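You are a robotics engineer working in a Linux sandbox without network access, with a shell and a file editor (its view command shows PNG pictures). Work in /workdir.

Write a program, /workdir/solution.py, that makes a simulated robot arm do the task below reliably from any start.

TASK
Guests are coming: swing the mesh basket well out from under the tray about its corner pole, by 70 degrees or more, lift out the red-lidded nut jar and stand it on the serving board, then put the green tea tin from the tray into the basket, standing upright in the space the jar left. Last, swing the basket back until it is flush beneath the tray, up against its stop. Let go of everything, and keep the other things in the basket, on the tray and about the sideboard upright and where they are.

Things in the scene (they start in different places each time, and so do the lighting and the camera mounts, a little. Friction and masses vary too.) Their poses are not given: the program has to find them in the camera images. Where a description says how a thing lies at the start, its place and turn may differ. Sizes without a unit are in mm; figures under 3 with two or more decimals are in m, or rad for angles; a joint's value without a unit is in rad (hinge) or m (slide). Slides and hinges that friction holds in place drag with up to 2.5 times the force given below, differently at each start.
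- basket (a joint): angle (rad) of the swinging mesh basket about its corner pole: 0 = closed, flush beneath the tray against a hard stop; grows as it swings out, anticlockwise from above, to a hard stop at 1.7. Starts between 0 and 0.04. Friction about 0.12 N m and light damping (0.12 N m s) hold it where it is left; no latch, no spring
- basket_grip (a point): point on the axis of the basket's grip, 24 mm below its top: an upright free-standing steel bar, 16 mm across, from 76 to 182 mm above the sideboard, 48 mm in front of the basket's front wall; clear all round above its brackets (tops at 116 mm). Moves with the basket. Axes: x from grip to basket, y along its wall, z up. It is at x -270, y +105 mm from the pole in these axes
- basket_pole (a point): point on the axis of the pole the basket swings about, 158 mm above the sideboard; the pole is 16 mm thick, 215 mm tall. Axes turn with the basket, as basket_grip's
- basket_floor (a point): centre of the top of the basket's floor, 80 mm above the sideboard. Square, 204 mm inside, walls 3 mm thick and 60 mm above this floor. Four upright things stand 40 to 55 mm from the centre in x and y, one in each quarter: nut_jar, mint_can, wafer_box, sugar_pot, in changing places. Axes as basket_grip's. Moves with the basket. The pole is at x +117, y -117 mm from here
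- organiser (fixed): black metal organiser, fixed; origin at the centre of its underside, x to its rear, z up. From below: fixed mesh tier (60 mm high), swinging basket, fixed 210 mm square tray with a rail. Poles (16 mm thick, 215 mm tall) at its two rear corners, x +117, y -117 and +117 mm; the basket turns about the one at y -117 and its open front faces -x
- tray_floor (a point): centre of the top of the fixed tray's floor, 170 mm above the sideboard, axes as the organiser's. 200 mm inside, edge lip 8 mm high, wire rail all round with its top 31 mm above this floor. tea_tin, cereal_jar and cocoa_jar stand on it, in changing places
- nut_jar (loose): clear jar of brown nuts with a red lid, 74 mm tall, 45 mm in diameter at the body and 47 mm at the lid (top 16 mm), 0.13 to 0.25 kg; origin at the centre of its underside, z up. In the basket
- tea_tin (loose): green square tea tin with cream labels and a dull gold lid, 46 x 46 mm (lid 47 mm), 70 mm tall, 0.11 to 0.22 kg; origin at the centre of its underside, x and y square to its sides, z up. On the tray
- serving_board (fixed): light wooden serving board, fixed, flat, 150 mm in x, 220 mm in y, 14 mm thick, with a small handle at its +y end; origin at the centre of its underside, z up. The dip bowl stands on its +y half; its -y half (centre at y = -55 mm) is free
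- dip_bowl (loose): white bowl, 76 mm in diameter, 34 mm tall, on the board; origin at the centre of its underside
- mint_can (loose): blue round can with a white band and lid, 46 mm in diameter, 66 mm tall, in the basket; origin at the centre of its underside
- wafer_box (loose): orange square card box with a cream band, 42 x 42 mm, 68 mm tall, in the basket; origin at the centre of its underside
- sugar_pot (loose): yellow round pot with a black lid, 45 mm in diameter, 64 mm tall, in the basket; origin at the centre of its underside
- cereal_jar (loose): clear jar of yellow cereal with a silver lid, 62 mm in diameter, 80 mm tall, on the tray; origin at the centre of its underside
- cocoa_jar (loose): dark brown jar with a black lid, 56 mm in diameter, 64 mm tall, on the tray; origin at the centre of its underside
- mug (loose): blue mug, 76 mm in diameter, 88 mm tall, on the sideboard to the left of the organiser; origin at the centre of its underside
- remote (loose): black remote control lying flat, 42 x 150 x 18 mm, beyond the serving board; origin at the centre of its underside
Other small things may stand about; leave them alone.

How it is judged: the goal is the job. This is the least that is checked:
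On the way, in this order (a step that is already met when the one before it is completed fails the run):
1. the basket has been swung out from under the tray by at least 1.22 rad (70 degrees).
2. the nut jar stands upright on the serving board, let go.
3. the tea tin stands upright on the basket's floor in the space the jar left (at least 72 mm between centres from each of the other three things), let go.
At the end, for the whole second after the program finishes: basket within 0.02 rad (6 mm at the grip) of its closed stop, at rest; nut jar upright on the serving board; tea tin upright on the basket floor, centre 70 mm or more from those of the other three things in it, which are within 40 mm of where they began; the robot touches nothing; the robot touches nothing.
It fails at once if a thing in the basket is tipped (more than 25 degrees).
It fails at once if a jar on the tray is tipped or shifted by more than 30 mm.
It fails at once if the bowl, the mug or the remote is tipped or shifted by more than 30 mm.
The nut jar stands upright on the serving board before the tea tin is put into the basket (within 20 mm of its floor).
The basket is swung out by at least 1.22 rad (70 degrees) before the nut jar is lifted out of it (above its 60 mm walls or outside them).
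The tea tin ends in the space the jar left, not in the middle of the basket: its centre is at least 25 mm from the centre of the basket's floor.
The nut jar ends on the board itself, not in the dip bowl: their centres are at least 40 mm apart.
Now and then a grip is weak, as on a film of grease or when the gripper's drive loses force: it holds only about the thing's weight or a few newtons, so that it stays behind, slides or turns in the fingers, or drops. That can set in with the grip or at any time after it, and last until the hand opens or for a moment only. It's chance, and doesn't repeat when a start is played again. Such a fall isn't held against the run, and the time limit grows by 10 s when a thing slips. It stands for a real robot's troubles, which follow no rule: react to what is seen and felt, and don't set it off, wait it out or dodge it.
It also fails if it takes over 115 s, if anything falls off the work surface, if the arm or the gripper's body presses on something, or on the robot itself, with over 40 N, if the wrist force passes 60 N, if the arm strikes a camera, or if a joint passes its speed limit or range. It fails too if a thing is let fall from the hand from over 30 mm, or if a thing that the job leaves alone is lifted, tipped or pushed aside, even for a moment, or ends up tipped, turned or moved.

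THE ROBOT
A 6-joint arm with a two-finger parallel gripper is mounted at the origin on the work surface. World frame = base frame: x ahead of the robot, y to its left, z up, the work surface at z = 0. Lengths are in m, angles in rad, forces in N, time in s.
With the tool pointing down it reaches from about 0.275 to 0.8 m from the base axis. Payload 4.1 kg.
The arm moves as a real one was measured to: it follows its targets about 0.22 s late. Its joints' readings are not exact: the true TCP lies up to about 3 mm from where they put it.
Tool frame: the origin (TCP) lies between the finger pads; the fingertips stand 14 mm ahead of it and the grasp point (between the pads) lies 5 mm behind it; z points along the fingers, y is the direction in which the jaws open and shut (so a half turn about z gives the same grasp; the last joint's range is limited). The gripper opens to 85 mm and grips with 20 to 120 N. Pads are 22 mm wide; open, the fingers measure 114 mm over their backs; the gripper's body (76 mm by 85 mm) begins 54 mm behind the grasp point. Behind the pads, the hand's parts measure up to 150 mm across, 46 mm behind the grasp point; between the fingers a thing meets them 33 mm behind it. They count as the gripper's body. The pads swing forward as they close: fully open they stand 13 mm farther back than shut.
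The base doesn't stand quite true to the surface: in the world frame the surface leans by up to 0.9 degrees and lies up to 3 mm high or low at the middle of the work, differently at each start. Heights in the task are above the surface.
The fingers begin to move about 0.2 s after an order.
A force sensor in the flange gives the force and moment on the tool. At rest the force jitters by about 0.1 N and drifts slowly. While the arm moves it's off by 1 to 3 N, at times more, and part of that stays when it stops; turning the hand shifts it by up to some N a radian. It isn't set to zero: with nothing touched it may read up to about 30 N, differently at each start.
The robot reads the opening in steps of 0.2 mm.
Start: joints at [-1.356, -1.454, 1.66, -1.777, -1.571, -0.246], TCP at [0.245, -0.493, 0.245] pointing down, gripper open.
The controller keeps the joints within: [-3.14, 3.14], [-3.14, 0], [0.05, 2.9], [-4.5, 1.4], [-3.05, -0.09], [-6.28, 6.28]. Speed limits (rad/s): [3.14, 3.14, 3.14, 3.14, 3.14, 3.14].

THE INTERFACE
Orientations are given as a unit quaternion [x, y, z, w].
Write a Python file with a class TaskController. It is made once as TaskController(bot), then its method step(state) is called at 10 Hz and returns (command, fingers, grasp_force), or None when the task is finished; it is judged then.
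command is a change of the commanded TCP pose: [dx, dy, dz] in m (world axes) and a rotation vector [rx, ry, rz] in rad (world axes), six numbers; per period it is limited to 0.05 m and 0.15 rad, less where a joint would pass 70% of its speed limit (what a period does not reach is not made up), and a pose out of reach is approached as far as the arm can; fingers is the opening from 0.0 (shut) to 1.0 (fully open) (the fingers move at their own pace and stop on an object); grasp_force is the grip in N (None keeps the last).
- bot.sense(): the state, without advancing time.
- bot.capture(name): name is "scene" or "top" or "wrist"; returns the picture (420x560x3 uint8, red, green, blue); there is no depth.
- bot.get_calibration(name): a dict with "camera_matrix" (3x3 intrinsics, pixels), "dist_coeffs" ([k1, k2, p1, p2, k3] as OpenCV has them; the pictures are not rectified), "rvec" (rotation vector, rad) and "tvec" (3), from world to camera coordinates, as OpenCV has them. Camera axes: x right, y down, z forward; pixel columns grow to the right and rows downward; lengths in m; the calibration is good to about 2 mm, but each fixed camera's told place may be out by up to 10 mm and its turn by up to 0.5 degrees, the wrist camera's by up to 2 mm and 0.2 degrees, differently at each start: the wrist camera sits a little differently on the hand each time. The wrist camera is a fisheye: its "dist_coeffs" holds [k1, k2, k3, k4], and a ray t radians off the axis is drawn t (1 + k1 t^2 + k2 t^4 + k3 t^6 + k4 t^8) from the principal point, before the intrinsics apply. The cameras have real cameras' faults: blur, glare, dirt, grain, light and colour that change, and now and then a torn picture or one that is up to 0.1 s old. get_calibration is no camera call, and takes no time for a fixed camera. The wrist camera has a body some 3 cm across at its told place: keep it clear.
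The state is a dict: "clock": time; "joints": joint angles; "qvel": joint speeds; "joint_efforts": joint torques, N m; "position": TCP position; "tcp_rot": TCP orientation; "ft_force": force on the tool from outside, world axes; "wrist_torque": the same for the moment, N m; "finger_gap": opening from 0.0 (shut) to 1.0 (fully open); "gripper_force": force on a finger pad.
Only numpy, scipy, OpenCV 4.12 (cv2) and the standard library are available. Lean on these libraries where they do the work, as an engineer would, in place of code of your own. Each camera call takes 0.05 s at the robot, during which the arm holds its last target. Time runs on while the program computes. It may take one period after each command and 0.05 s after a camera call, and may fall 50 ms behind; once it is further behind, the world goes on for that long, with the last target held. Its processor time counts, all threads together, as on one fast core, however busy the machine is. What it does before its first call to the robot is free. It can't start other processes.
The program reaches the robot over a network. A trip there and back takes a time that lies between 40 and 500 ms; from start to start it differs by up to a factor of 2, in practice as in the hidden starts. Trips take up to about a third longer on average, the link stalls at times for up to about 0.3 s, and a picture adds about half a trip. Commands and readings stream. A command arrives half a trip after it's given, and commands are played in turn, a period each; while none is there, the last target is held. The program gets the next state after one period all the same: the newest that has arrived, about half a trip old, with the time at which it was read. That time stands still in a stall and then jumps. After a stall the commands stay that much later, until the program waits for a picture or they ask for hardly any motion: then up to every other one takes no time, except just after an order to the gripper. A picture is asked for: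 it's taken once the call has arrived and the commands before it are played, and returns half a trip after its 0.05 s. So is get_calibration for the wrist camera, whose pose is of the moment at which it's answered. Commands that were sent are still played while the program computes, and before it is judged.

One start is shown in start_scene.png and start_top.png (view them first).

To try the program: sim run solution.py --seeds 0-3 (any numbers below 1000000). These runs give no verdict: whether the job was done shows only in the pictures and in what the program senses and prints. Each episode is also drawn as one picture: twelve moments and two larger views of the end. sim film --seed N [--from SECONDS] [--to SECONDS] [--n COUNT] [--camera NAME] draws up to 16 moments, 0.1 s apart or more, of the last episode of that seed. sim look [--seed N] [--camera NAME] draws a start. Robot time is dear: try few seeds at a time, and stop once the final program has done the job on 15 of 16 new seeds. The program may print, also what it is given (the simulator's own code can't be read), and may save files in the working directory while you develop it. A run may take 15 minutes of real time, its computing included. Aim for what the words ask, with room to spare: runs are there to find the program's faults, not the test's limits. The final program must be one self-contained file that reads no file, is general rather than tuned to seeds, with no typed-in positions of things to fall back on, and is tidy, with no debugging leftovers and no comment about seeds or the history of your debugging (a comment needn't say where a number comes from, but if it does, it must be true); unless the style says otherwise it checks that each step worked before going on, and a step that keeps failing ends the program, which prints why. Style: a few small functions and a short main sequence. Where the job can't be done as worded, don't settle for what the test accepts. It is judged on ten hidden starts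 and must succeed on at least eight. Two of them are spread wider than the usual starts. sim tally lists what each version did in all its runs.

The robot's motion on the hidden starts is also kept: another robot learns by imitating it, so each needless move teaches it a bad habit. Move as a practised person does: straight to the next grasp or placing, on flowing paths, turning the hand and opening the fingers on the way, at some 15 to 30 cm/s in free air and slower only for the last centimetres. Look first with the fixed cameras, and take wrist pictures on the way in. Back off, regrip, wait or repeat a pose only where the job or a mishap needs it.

View /workdir/start_scene.png

View /workdir/start_top.png

```bash
cd /workdir; ls -la; sim --help; nproc; python3 -V; python3 -c "import matplotlib; print(1)"
```

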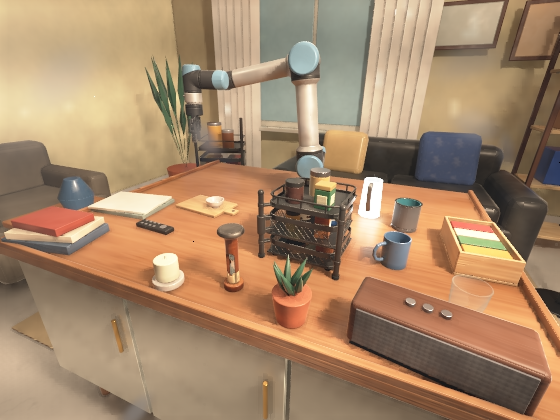

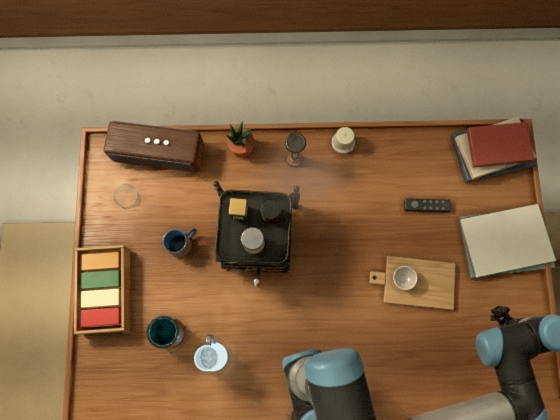

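```text
total 612
drwxr-xr-x  3 agent agent   4096 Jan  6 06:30 .
drwxr-xr-x 23 root  root    4096 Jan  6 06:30 ..
drwxr-xr-x  2 agent agent   4096 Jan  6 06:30 pics
-rw-r--r--  1 agent agent 286361 Jan  1  1970 start_scene.png
-rw-r--r--  1 agent agent 325491 Jan  1  1970 start_top.png
usage: sim [-h] {run,look,film,tally} ...

positional arguments:
  {run,look,film,tally}

options:
  -h, --help            show this help message and exit
4
Python 3.13.15
Traceback (most recent call last):
  File "<string>", line 1, in <module>
    import matplotlib; print(1)
    ^^^^^^^^^^^^^^^^^
ModuleNotFoundError: No module named 'matplotlib'
```

```bash
cd /workdir; for c in run look film tally; do sim $c -h; done; ls pics; sim tally
cat > probe.py <<'E'
import numpy as np, cv2, pickle, time
class TaskController:
    def __init__(s,bot):
        s.bot=bot
    def step(s,st):
        b=s.bot
        print(st)
        d={'st':st}
        for n in ('scene','top','wrist'):
            d[n]=(b.capture(n),b.get_calibration(n)); print(n,d[n][1],b.sense()['clock'])
        pickle.dump(d,open('/workdir/data/start_%d.pkl'%(time.time()*1000%1e9),'wb'))
        return None
E
mkdir -p data; time sim run probe.py --seeds 0-0; ls data pics
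```

```text
usage: sim run [-h] [--seeds SEEDS] [--film] program

positional arguments:
  program

options:
  -h, --help     show this help message and exit
  --seeds SEEDS
  --film
usage: sim look [-h] [--seed SEED] [--camera CAMERA]

options:
  -h, --help       show this help message and exit
  --seed SEED
  --camera CAMERA
usage: sim film [-h] [--seed SEED] [--from START] [--to STOP] [--n N]
                [--camera CAMERA]

options:
  -h, --help       show this help message and exit
  --seed SEED
  --from START
  --to STOP
  --n N
  --camera CAMERA
usage: sim tally [-h] [program]

positional arguments:
  program

options:
  -h, --help  show this help message and exit
no runs yet
seed 0: ran (2.68 s, 0.05 s of it while the program computed)
  peaks (forces smoothed over 0.04 s; joint_speed as a share of its limit): {'wrist_N': 0.02, 'joint_speed': 0.0}
  printed:
    {'clock': 0.0, 'joints': array([-1.356108, -1.4535  ,  1.660008, -1.777296, -1.5708  , -0.246108]), 'qvel': array([ 0.00015511, -0.00058195, -0.00081555, -0.00073543, -0.00086491,
            0.00023891]), 'joint_efforts': array([-1.60977956e-01, -2.74876303e+01, -2.27344748e+01, -2.54528632e+00,
           -2.01746449e-03,  3.25766200e-03]), 'position': array([ 0.24456111, -0.49261265,  0.24530186]), 'tcp_rot': array([ 8.49900440e-01, -5.26943300e-01, -4.21627095e-06, -1.71173788e-06]), 'ft_force': array([ 2.57144588,  4.71394939, -7.8812971 ]), 'wrist_torque': array([ 0.14736717, -0.01317681,  0.04094186]), 'gripper_force': 0.0, 'finger_gap': 1.0004683840749415}
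    scene {'camera_matrix': array([[287.7,   0. , 279.5],
           [  0. , 287.7, 209.5],
           [  0. ,   0. ,   1. ]]), 'dist_coeffs': array([-0.0076,  0.0103,  0.    ,  0.    ,  0.    ]), 'rvec': array([ 1.22869615,  1.84913638, -1.17630137]), 'tvec': array([ 0.13852514, -0.1146238 ,  1.47354257])} 0.325
    top {'camera_matrix': array([[532.46666667,   0.        , 284.98333333],
           [  0.        , 532.46666667, 223.5       ],
           [  0.        ,   0.        ,   1.        ]]), 'dist_coeffs': array([-0.0007,  0.    ,  0.    ,  0.    ,  0.    ]), 'rvec': array([ 2.07595341, -2.12544676,  0.22433414]), 'tvec': array([0.07431372, 0.58646835, 1.60093163])} 0.6833
    wrist {'camera_matrix': array([[366.8875,   0.    , 279.5   ],
           [  0.    , 366.625 , 209.5   ],
           [  0.    ,   0.    ,   1.    ]]), 'dist_coeffs': array([-0.012,  0.   ,  0.   ,  0.   ]), 'rvec': array([-0.69733384,  2.97237432,  0.40575315]), 'tvec': array([-0.01947691,  0.49551345,  0.52539053])} 1.2833
1 run
data:
start_217091965.pkl

pics:

real	0m42.849s
user	0m0.027s
sys	0m0.012s
```

```bash
cd /workdir; ls -laR . | head -30; time sim run probe.py --seeds 1-7 | grep -v -e '^  *\[' | cut -c1-250 | grep -e rvec -e seed; ls data pics
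```

```text
.:
total 620
drwxr-xr-x  4 agent agent   4096 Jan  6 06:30 .
drwxr-xr-x 23 root  root    4096 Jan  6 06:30 ..
drwxr-xr-x  2 agent agent   4096 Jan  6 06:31 data
drwxr-xr-x  2 agent agent   4096 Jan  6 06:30 pics
-rw-r--r--  1 agent agent    415 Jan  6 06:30 probe.py
-rw-r--r--  1 agent agent 286361 Jan  1  1970 start_scene.png
-rw-r--r--  1 agent agent 325491 Jan  1  1970 start_top.png

./data:
total 2080
drwxr-xr-x 2 agent agent    4096 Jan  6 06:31 .
drwxr-xr-x 4 agent agent    4096 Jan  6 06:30 ..
-rw-r--r-- 1 agent agent 2118650 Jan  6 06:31 start_217091965.pkl

./pics:
total 8
drwxr-xr-x 2 agent agent 4096 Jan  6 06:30 .
drwxr-xr-x 4 agent agent 4096 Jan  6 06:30 ..
seed 1: ran (2.63 s, 0.06 s of it while the program computed)
seed 2: ran (2.63 s, 0.1 s of it while the program computed)
seed 3: ran (2.58 s, 0.07 s of it while the program computed)
seed 4: ran (2.39 s)
seed 5: ran (3.08 s, 0.18 s of it while the program computed)
seed 6: ran (2.22 s)
seed 7: ran (2.33 s, 0.12 s of it while the program computed)
data:
start_217091965.pkl
start_217149035.pkl
start_217149773.pkl
start_217150086.pkl
start_217151048.pkl
start_217167369.pkl
start_217172579.pkl
start_217172627.pkl

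pics:

real	1m16.013s
user	0m0.049s
sys	0m0.039s
```

```bash
cd /workdir; cat > v.py <<'E'
import pickle,glob,cv2,numpy as np
from scipy.spatial.transform import Rotation as R
np.set_printoptions(precision=4,suppress=True)
D=[pickle.load(open(f,'rb')) for f in sorted(glob.glob('data/start*'))]
for d in D:
    for n in ('scene','top','wrist'):
        c=d[n][1]; Rm=R.from_rotvec(c['rvec']).as_matrix(); p=-Rm.T@c['tvec']
        if n=='wrist':
            T=R.from_quat(d['st']['tcp_rot']).as_matrix()
            print(n,T.T@(p-d['st']['position']),(T.T@Rm.T).ravel(),c['camera_matrix'][0,0])
        else: print(n,p,Rm[2],c['camera_matrix'][0,0])
def mos(ims,n): 
    while len(ims)%n: ims.append(ims[0]*0)
    return np.vstack([np.hstack(ims[i:i+n]) for i in range(0,len(ims),n)])[...,::-1]
cv2.imwrite('m_top.png',mos([d['top'][0] for d in D],3))
cv2.imwrite('m_scene.png',mos([d['scene'][0] for d in D],3))
cv2.imwrite('m_wrist.png',mos([d['wrist'][0] for d in D[:4]],2))
E
python3 v.py
```

View /workdir/m_top.png

View /workdir/m_scene.png

View /workdir/m_wrist.png

```text
scene [1.3434 0.3855 0.5003] [-0.8471 -0.3354 -0.4121] 287.7
top [0.2225 0.0509 1.6913] [ 0.2194  0.0057 -0.9756] 532.4666666666667
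wrist [ 0.0682  0.0195 -0.1281] [ 0.0001 -0.9634 -0.268   1.      0.0001 -0.0001  0.0001 -0.268   0.9634] 366.8875
scene [1.36   0.3941 0.4818] [-0.8422 -0.3549 -0.4058] 287.7
top [0.21   0.0743 1.7148] [ 0.2273 -0.0065 -0.9738] 532.4666666666667
wrist [ 0.0682  0.0195 -0.1281] [ 0.0001 -0.9634 -0.268   1.      0.0001 -0.0001  0.0001 -0.268   0.9634] 366.8875
scene [1.3534 0.3698 0.4428] [-0.8718 -0.3154 -0.3749] 287.7
top [0.2209 0.0785 1.7108] [ 0.213   0.0037 -0.977 ] 532.4666666666667
wrist [ 0.0682  0.0195 -0.1281] [ 0.0001 -0.9634 -0.268   1.      0.0001 -0.0001  0.0001 -0.268   0.9634] 366.8875
scene [1.3546 0.3825 0.4893] [-0.8417 -0.3428 -0.4173] 287.7
top [0.2016 0.0682 1.7087] [ 0.2155  0.0084 -0.9765] 532.4666666666667
wrist [ 0.0682  0.0195 -0.1281] [ 0.0001 -0.9634 -0.268   1.      0.0001 -0.0001  0.0001 -0.268   0.9634] 366.8875
scene [1.3632 0.4097 0.4767] [-0.8648 -0.3387 -0.3707] 287.7
top [0.2166 0.068  1.7143] [ 0.2166  0.008  -0.9762] 532.4666666666667
wrist [ 0.0682  0.0195 -0.1281] [ 0.0001 -0.9634 -0.268   1.      0.0001 -0.0001  0.0001 -0.268   0.9634] 366.8875
scene [1.3516 0.3738 0.4822] [-0.8529 -0.3437 -0.393 ] 287.7
top [0.2121 0.0658 1.6963] [ 0.2177 -0.0019 -0.976 ] 532.4666666666667
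wrist [ 0.0682  0.0195 -0.1281] [ 0.0001 -0.9634 -0.268   1.      0.0001 -0.0001  0.0001 -0.268   0.9634] 366.8875
scene [1.3511 0.386  0.482 ] [-0.8562 -0.33   -0.3975] 287.7
top [0.2553 0.0582 1.708 ] [ 0.2001 -0.001  -0.9798] 532.4666666666667
wrist [ 0.0682  0.0195 -0.1281] [ 0.0001 -0.9634 -0.268   1.      0.0001 -0.0001  0.0001 -0.268   0.9634] 366.8875
scene [1.3332 0.3702 0.4641] [-0.8552 -0.3418 -0.3896] 287.7
top [0.1835 0.045  1.6901] [ 0.24    0.0243 -0.9705] 532.4666666666667
wrist [ 0.0682  0.0195 -0.1281] [ 0.0001 -0.9634 -0.268   1.      0.0001 -0.0001  0.0001 -0.268   0.9634] 366.8875
```

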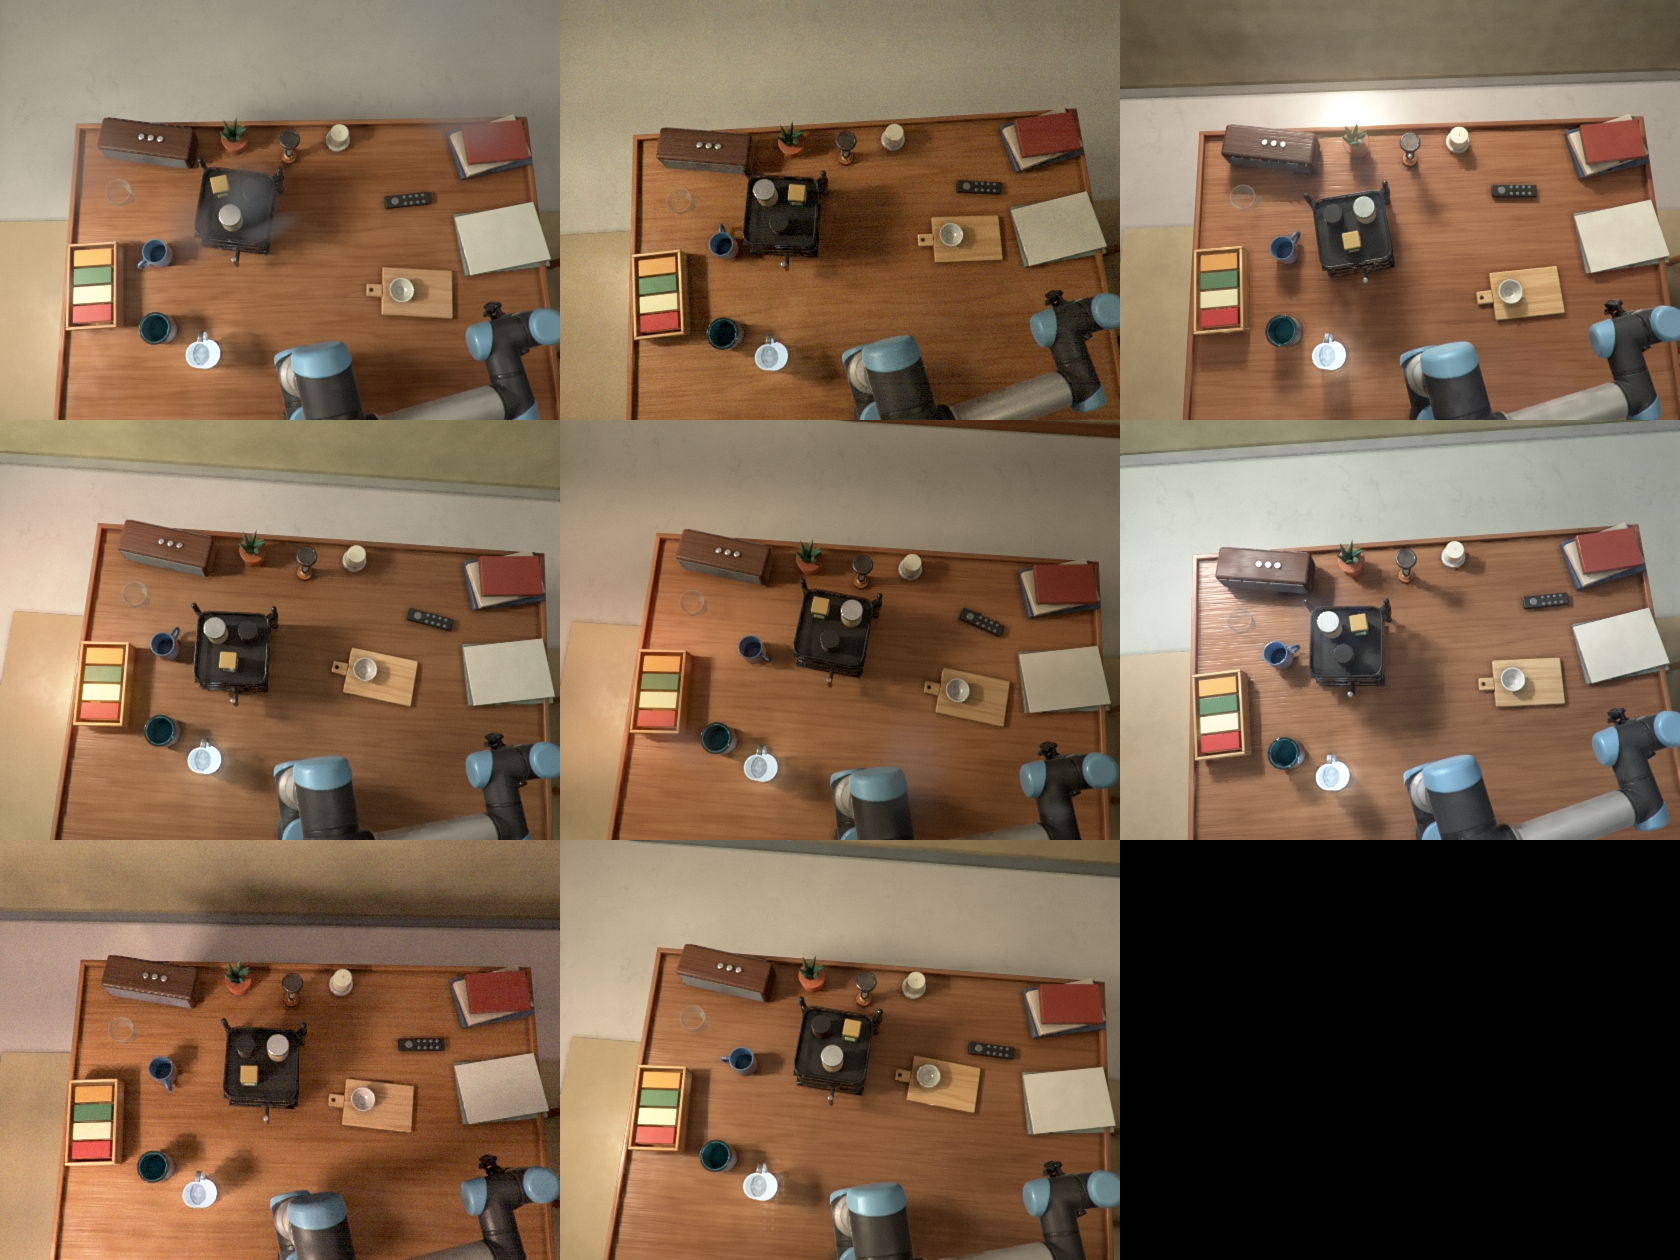

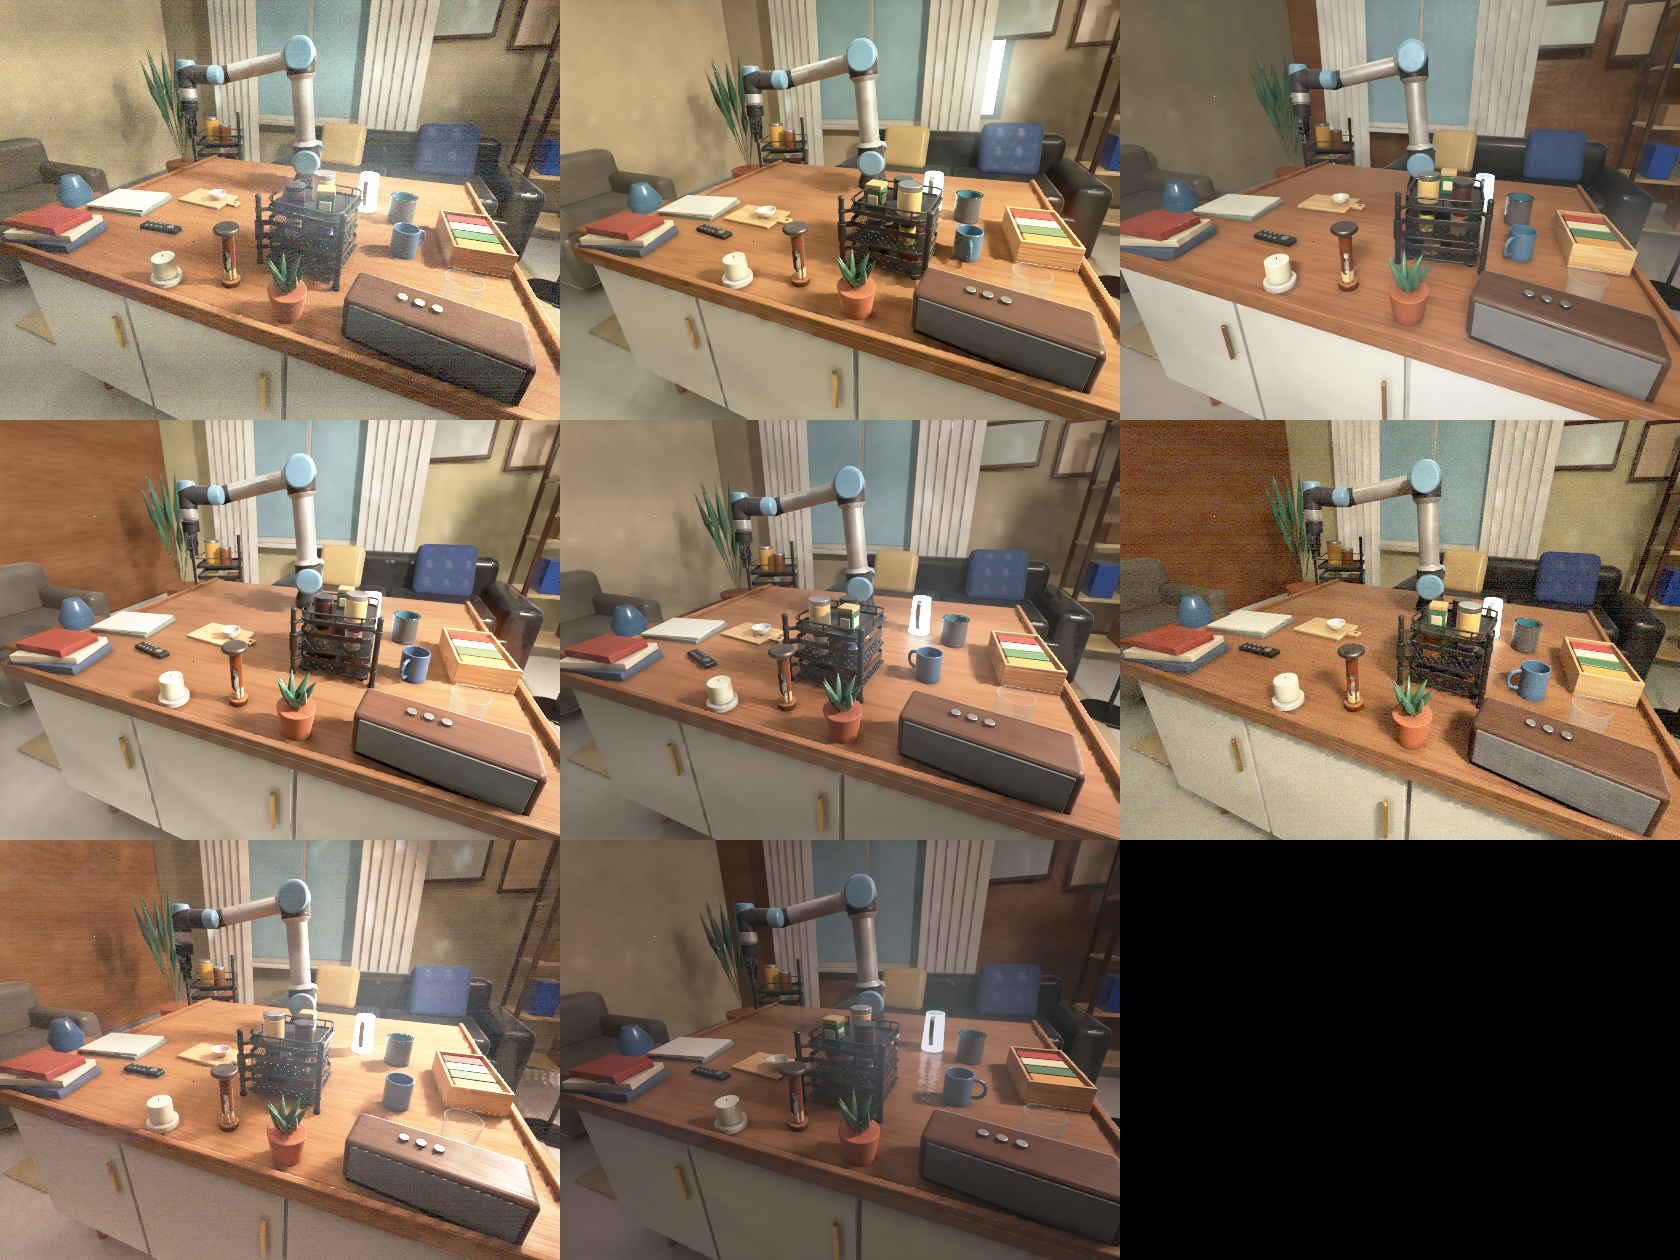

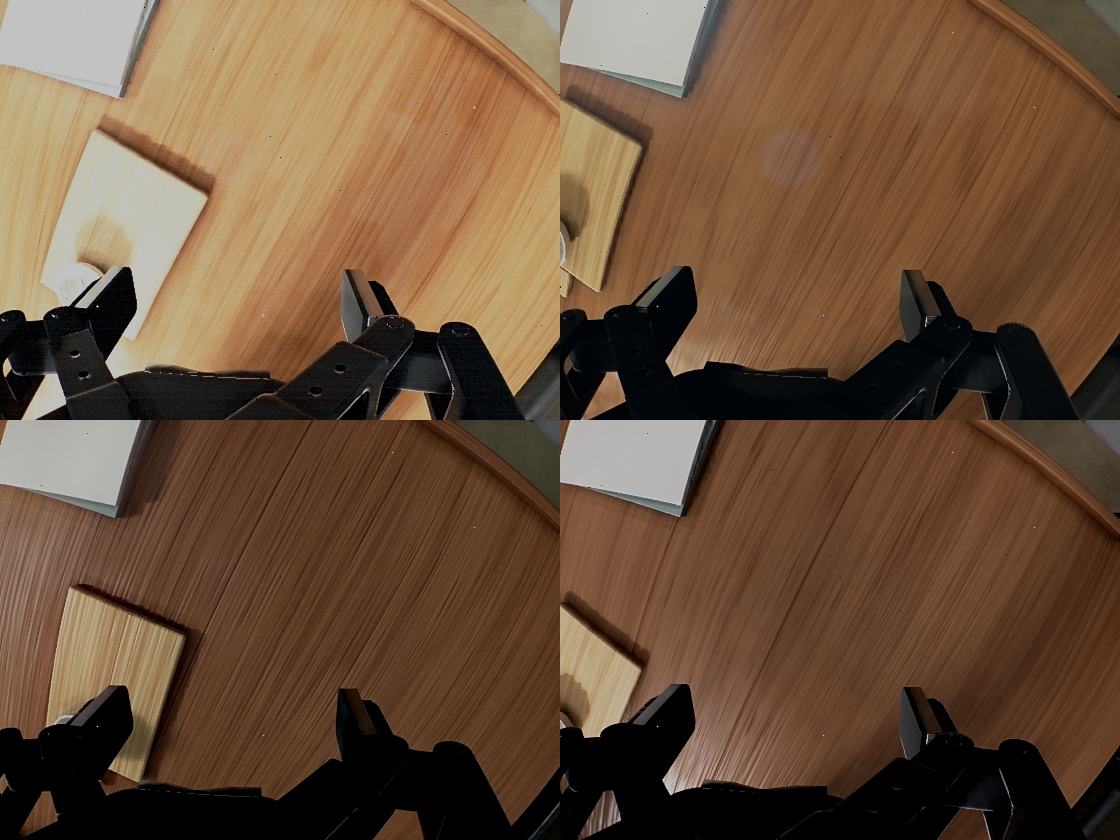

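```bash
cd /workdir; cat > common.py <<'E'
import pickle,glob,cv2,numpy as np
from scipy.spatial.transform import Rotation as R
np.set_printoptions(precision=4,suppress=True,linewidth=160)
def mos(ims,n):
    ims=list(ims)
    while len(ims)%n: ims.append(ims[0]*0)
    m=np.vstack([np.hstack(ims[i:i+n]) for i in range(0,len(ims),n)])
    return m[...,::-1] if m.ndim==3 else m
E
cat > v.py <<'E'
from common import *
D=[pickle.load(open(f,'rb')) for f in sorted(glob.glob('data/start*'))]
o=[]
for d in D:
    im,c=d['top']
    xs=np.arange(.85,.3,-.0015); ys=np.arange(.4,-.5,-.0015)
    X,Y=np.meshgrid(xs,ys,indexing='ij')
    P=np.stack([X,Y,X*0+.1],-1).reshape(-1,3)
    uv=cv2.projectPoints(P,c['rvec'],c['tvec'],c['camera_matrix'],c['dist_coeffs'])[0].reshape(X.shape+(2,)).astype('f4')
    o.append(cv2.remap(im,uv,None,cv2.INTER_CUBIC))
cv2.imwrite('m.png',mos(o,3))
E
python3 v.py
```

View /workdir/m.png

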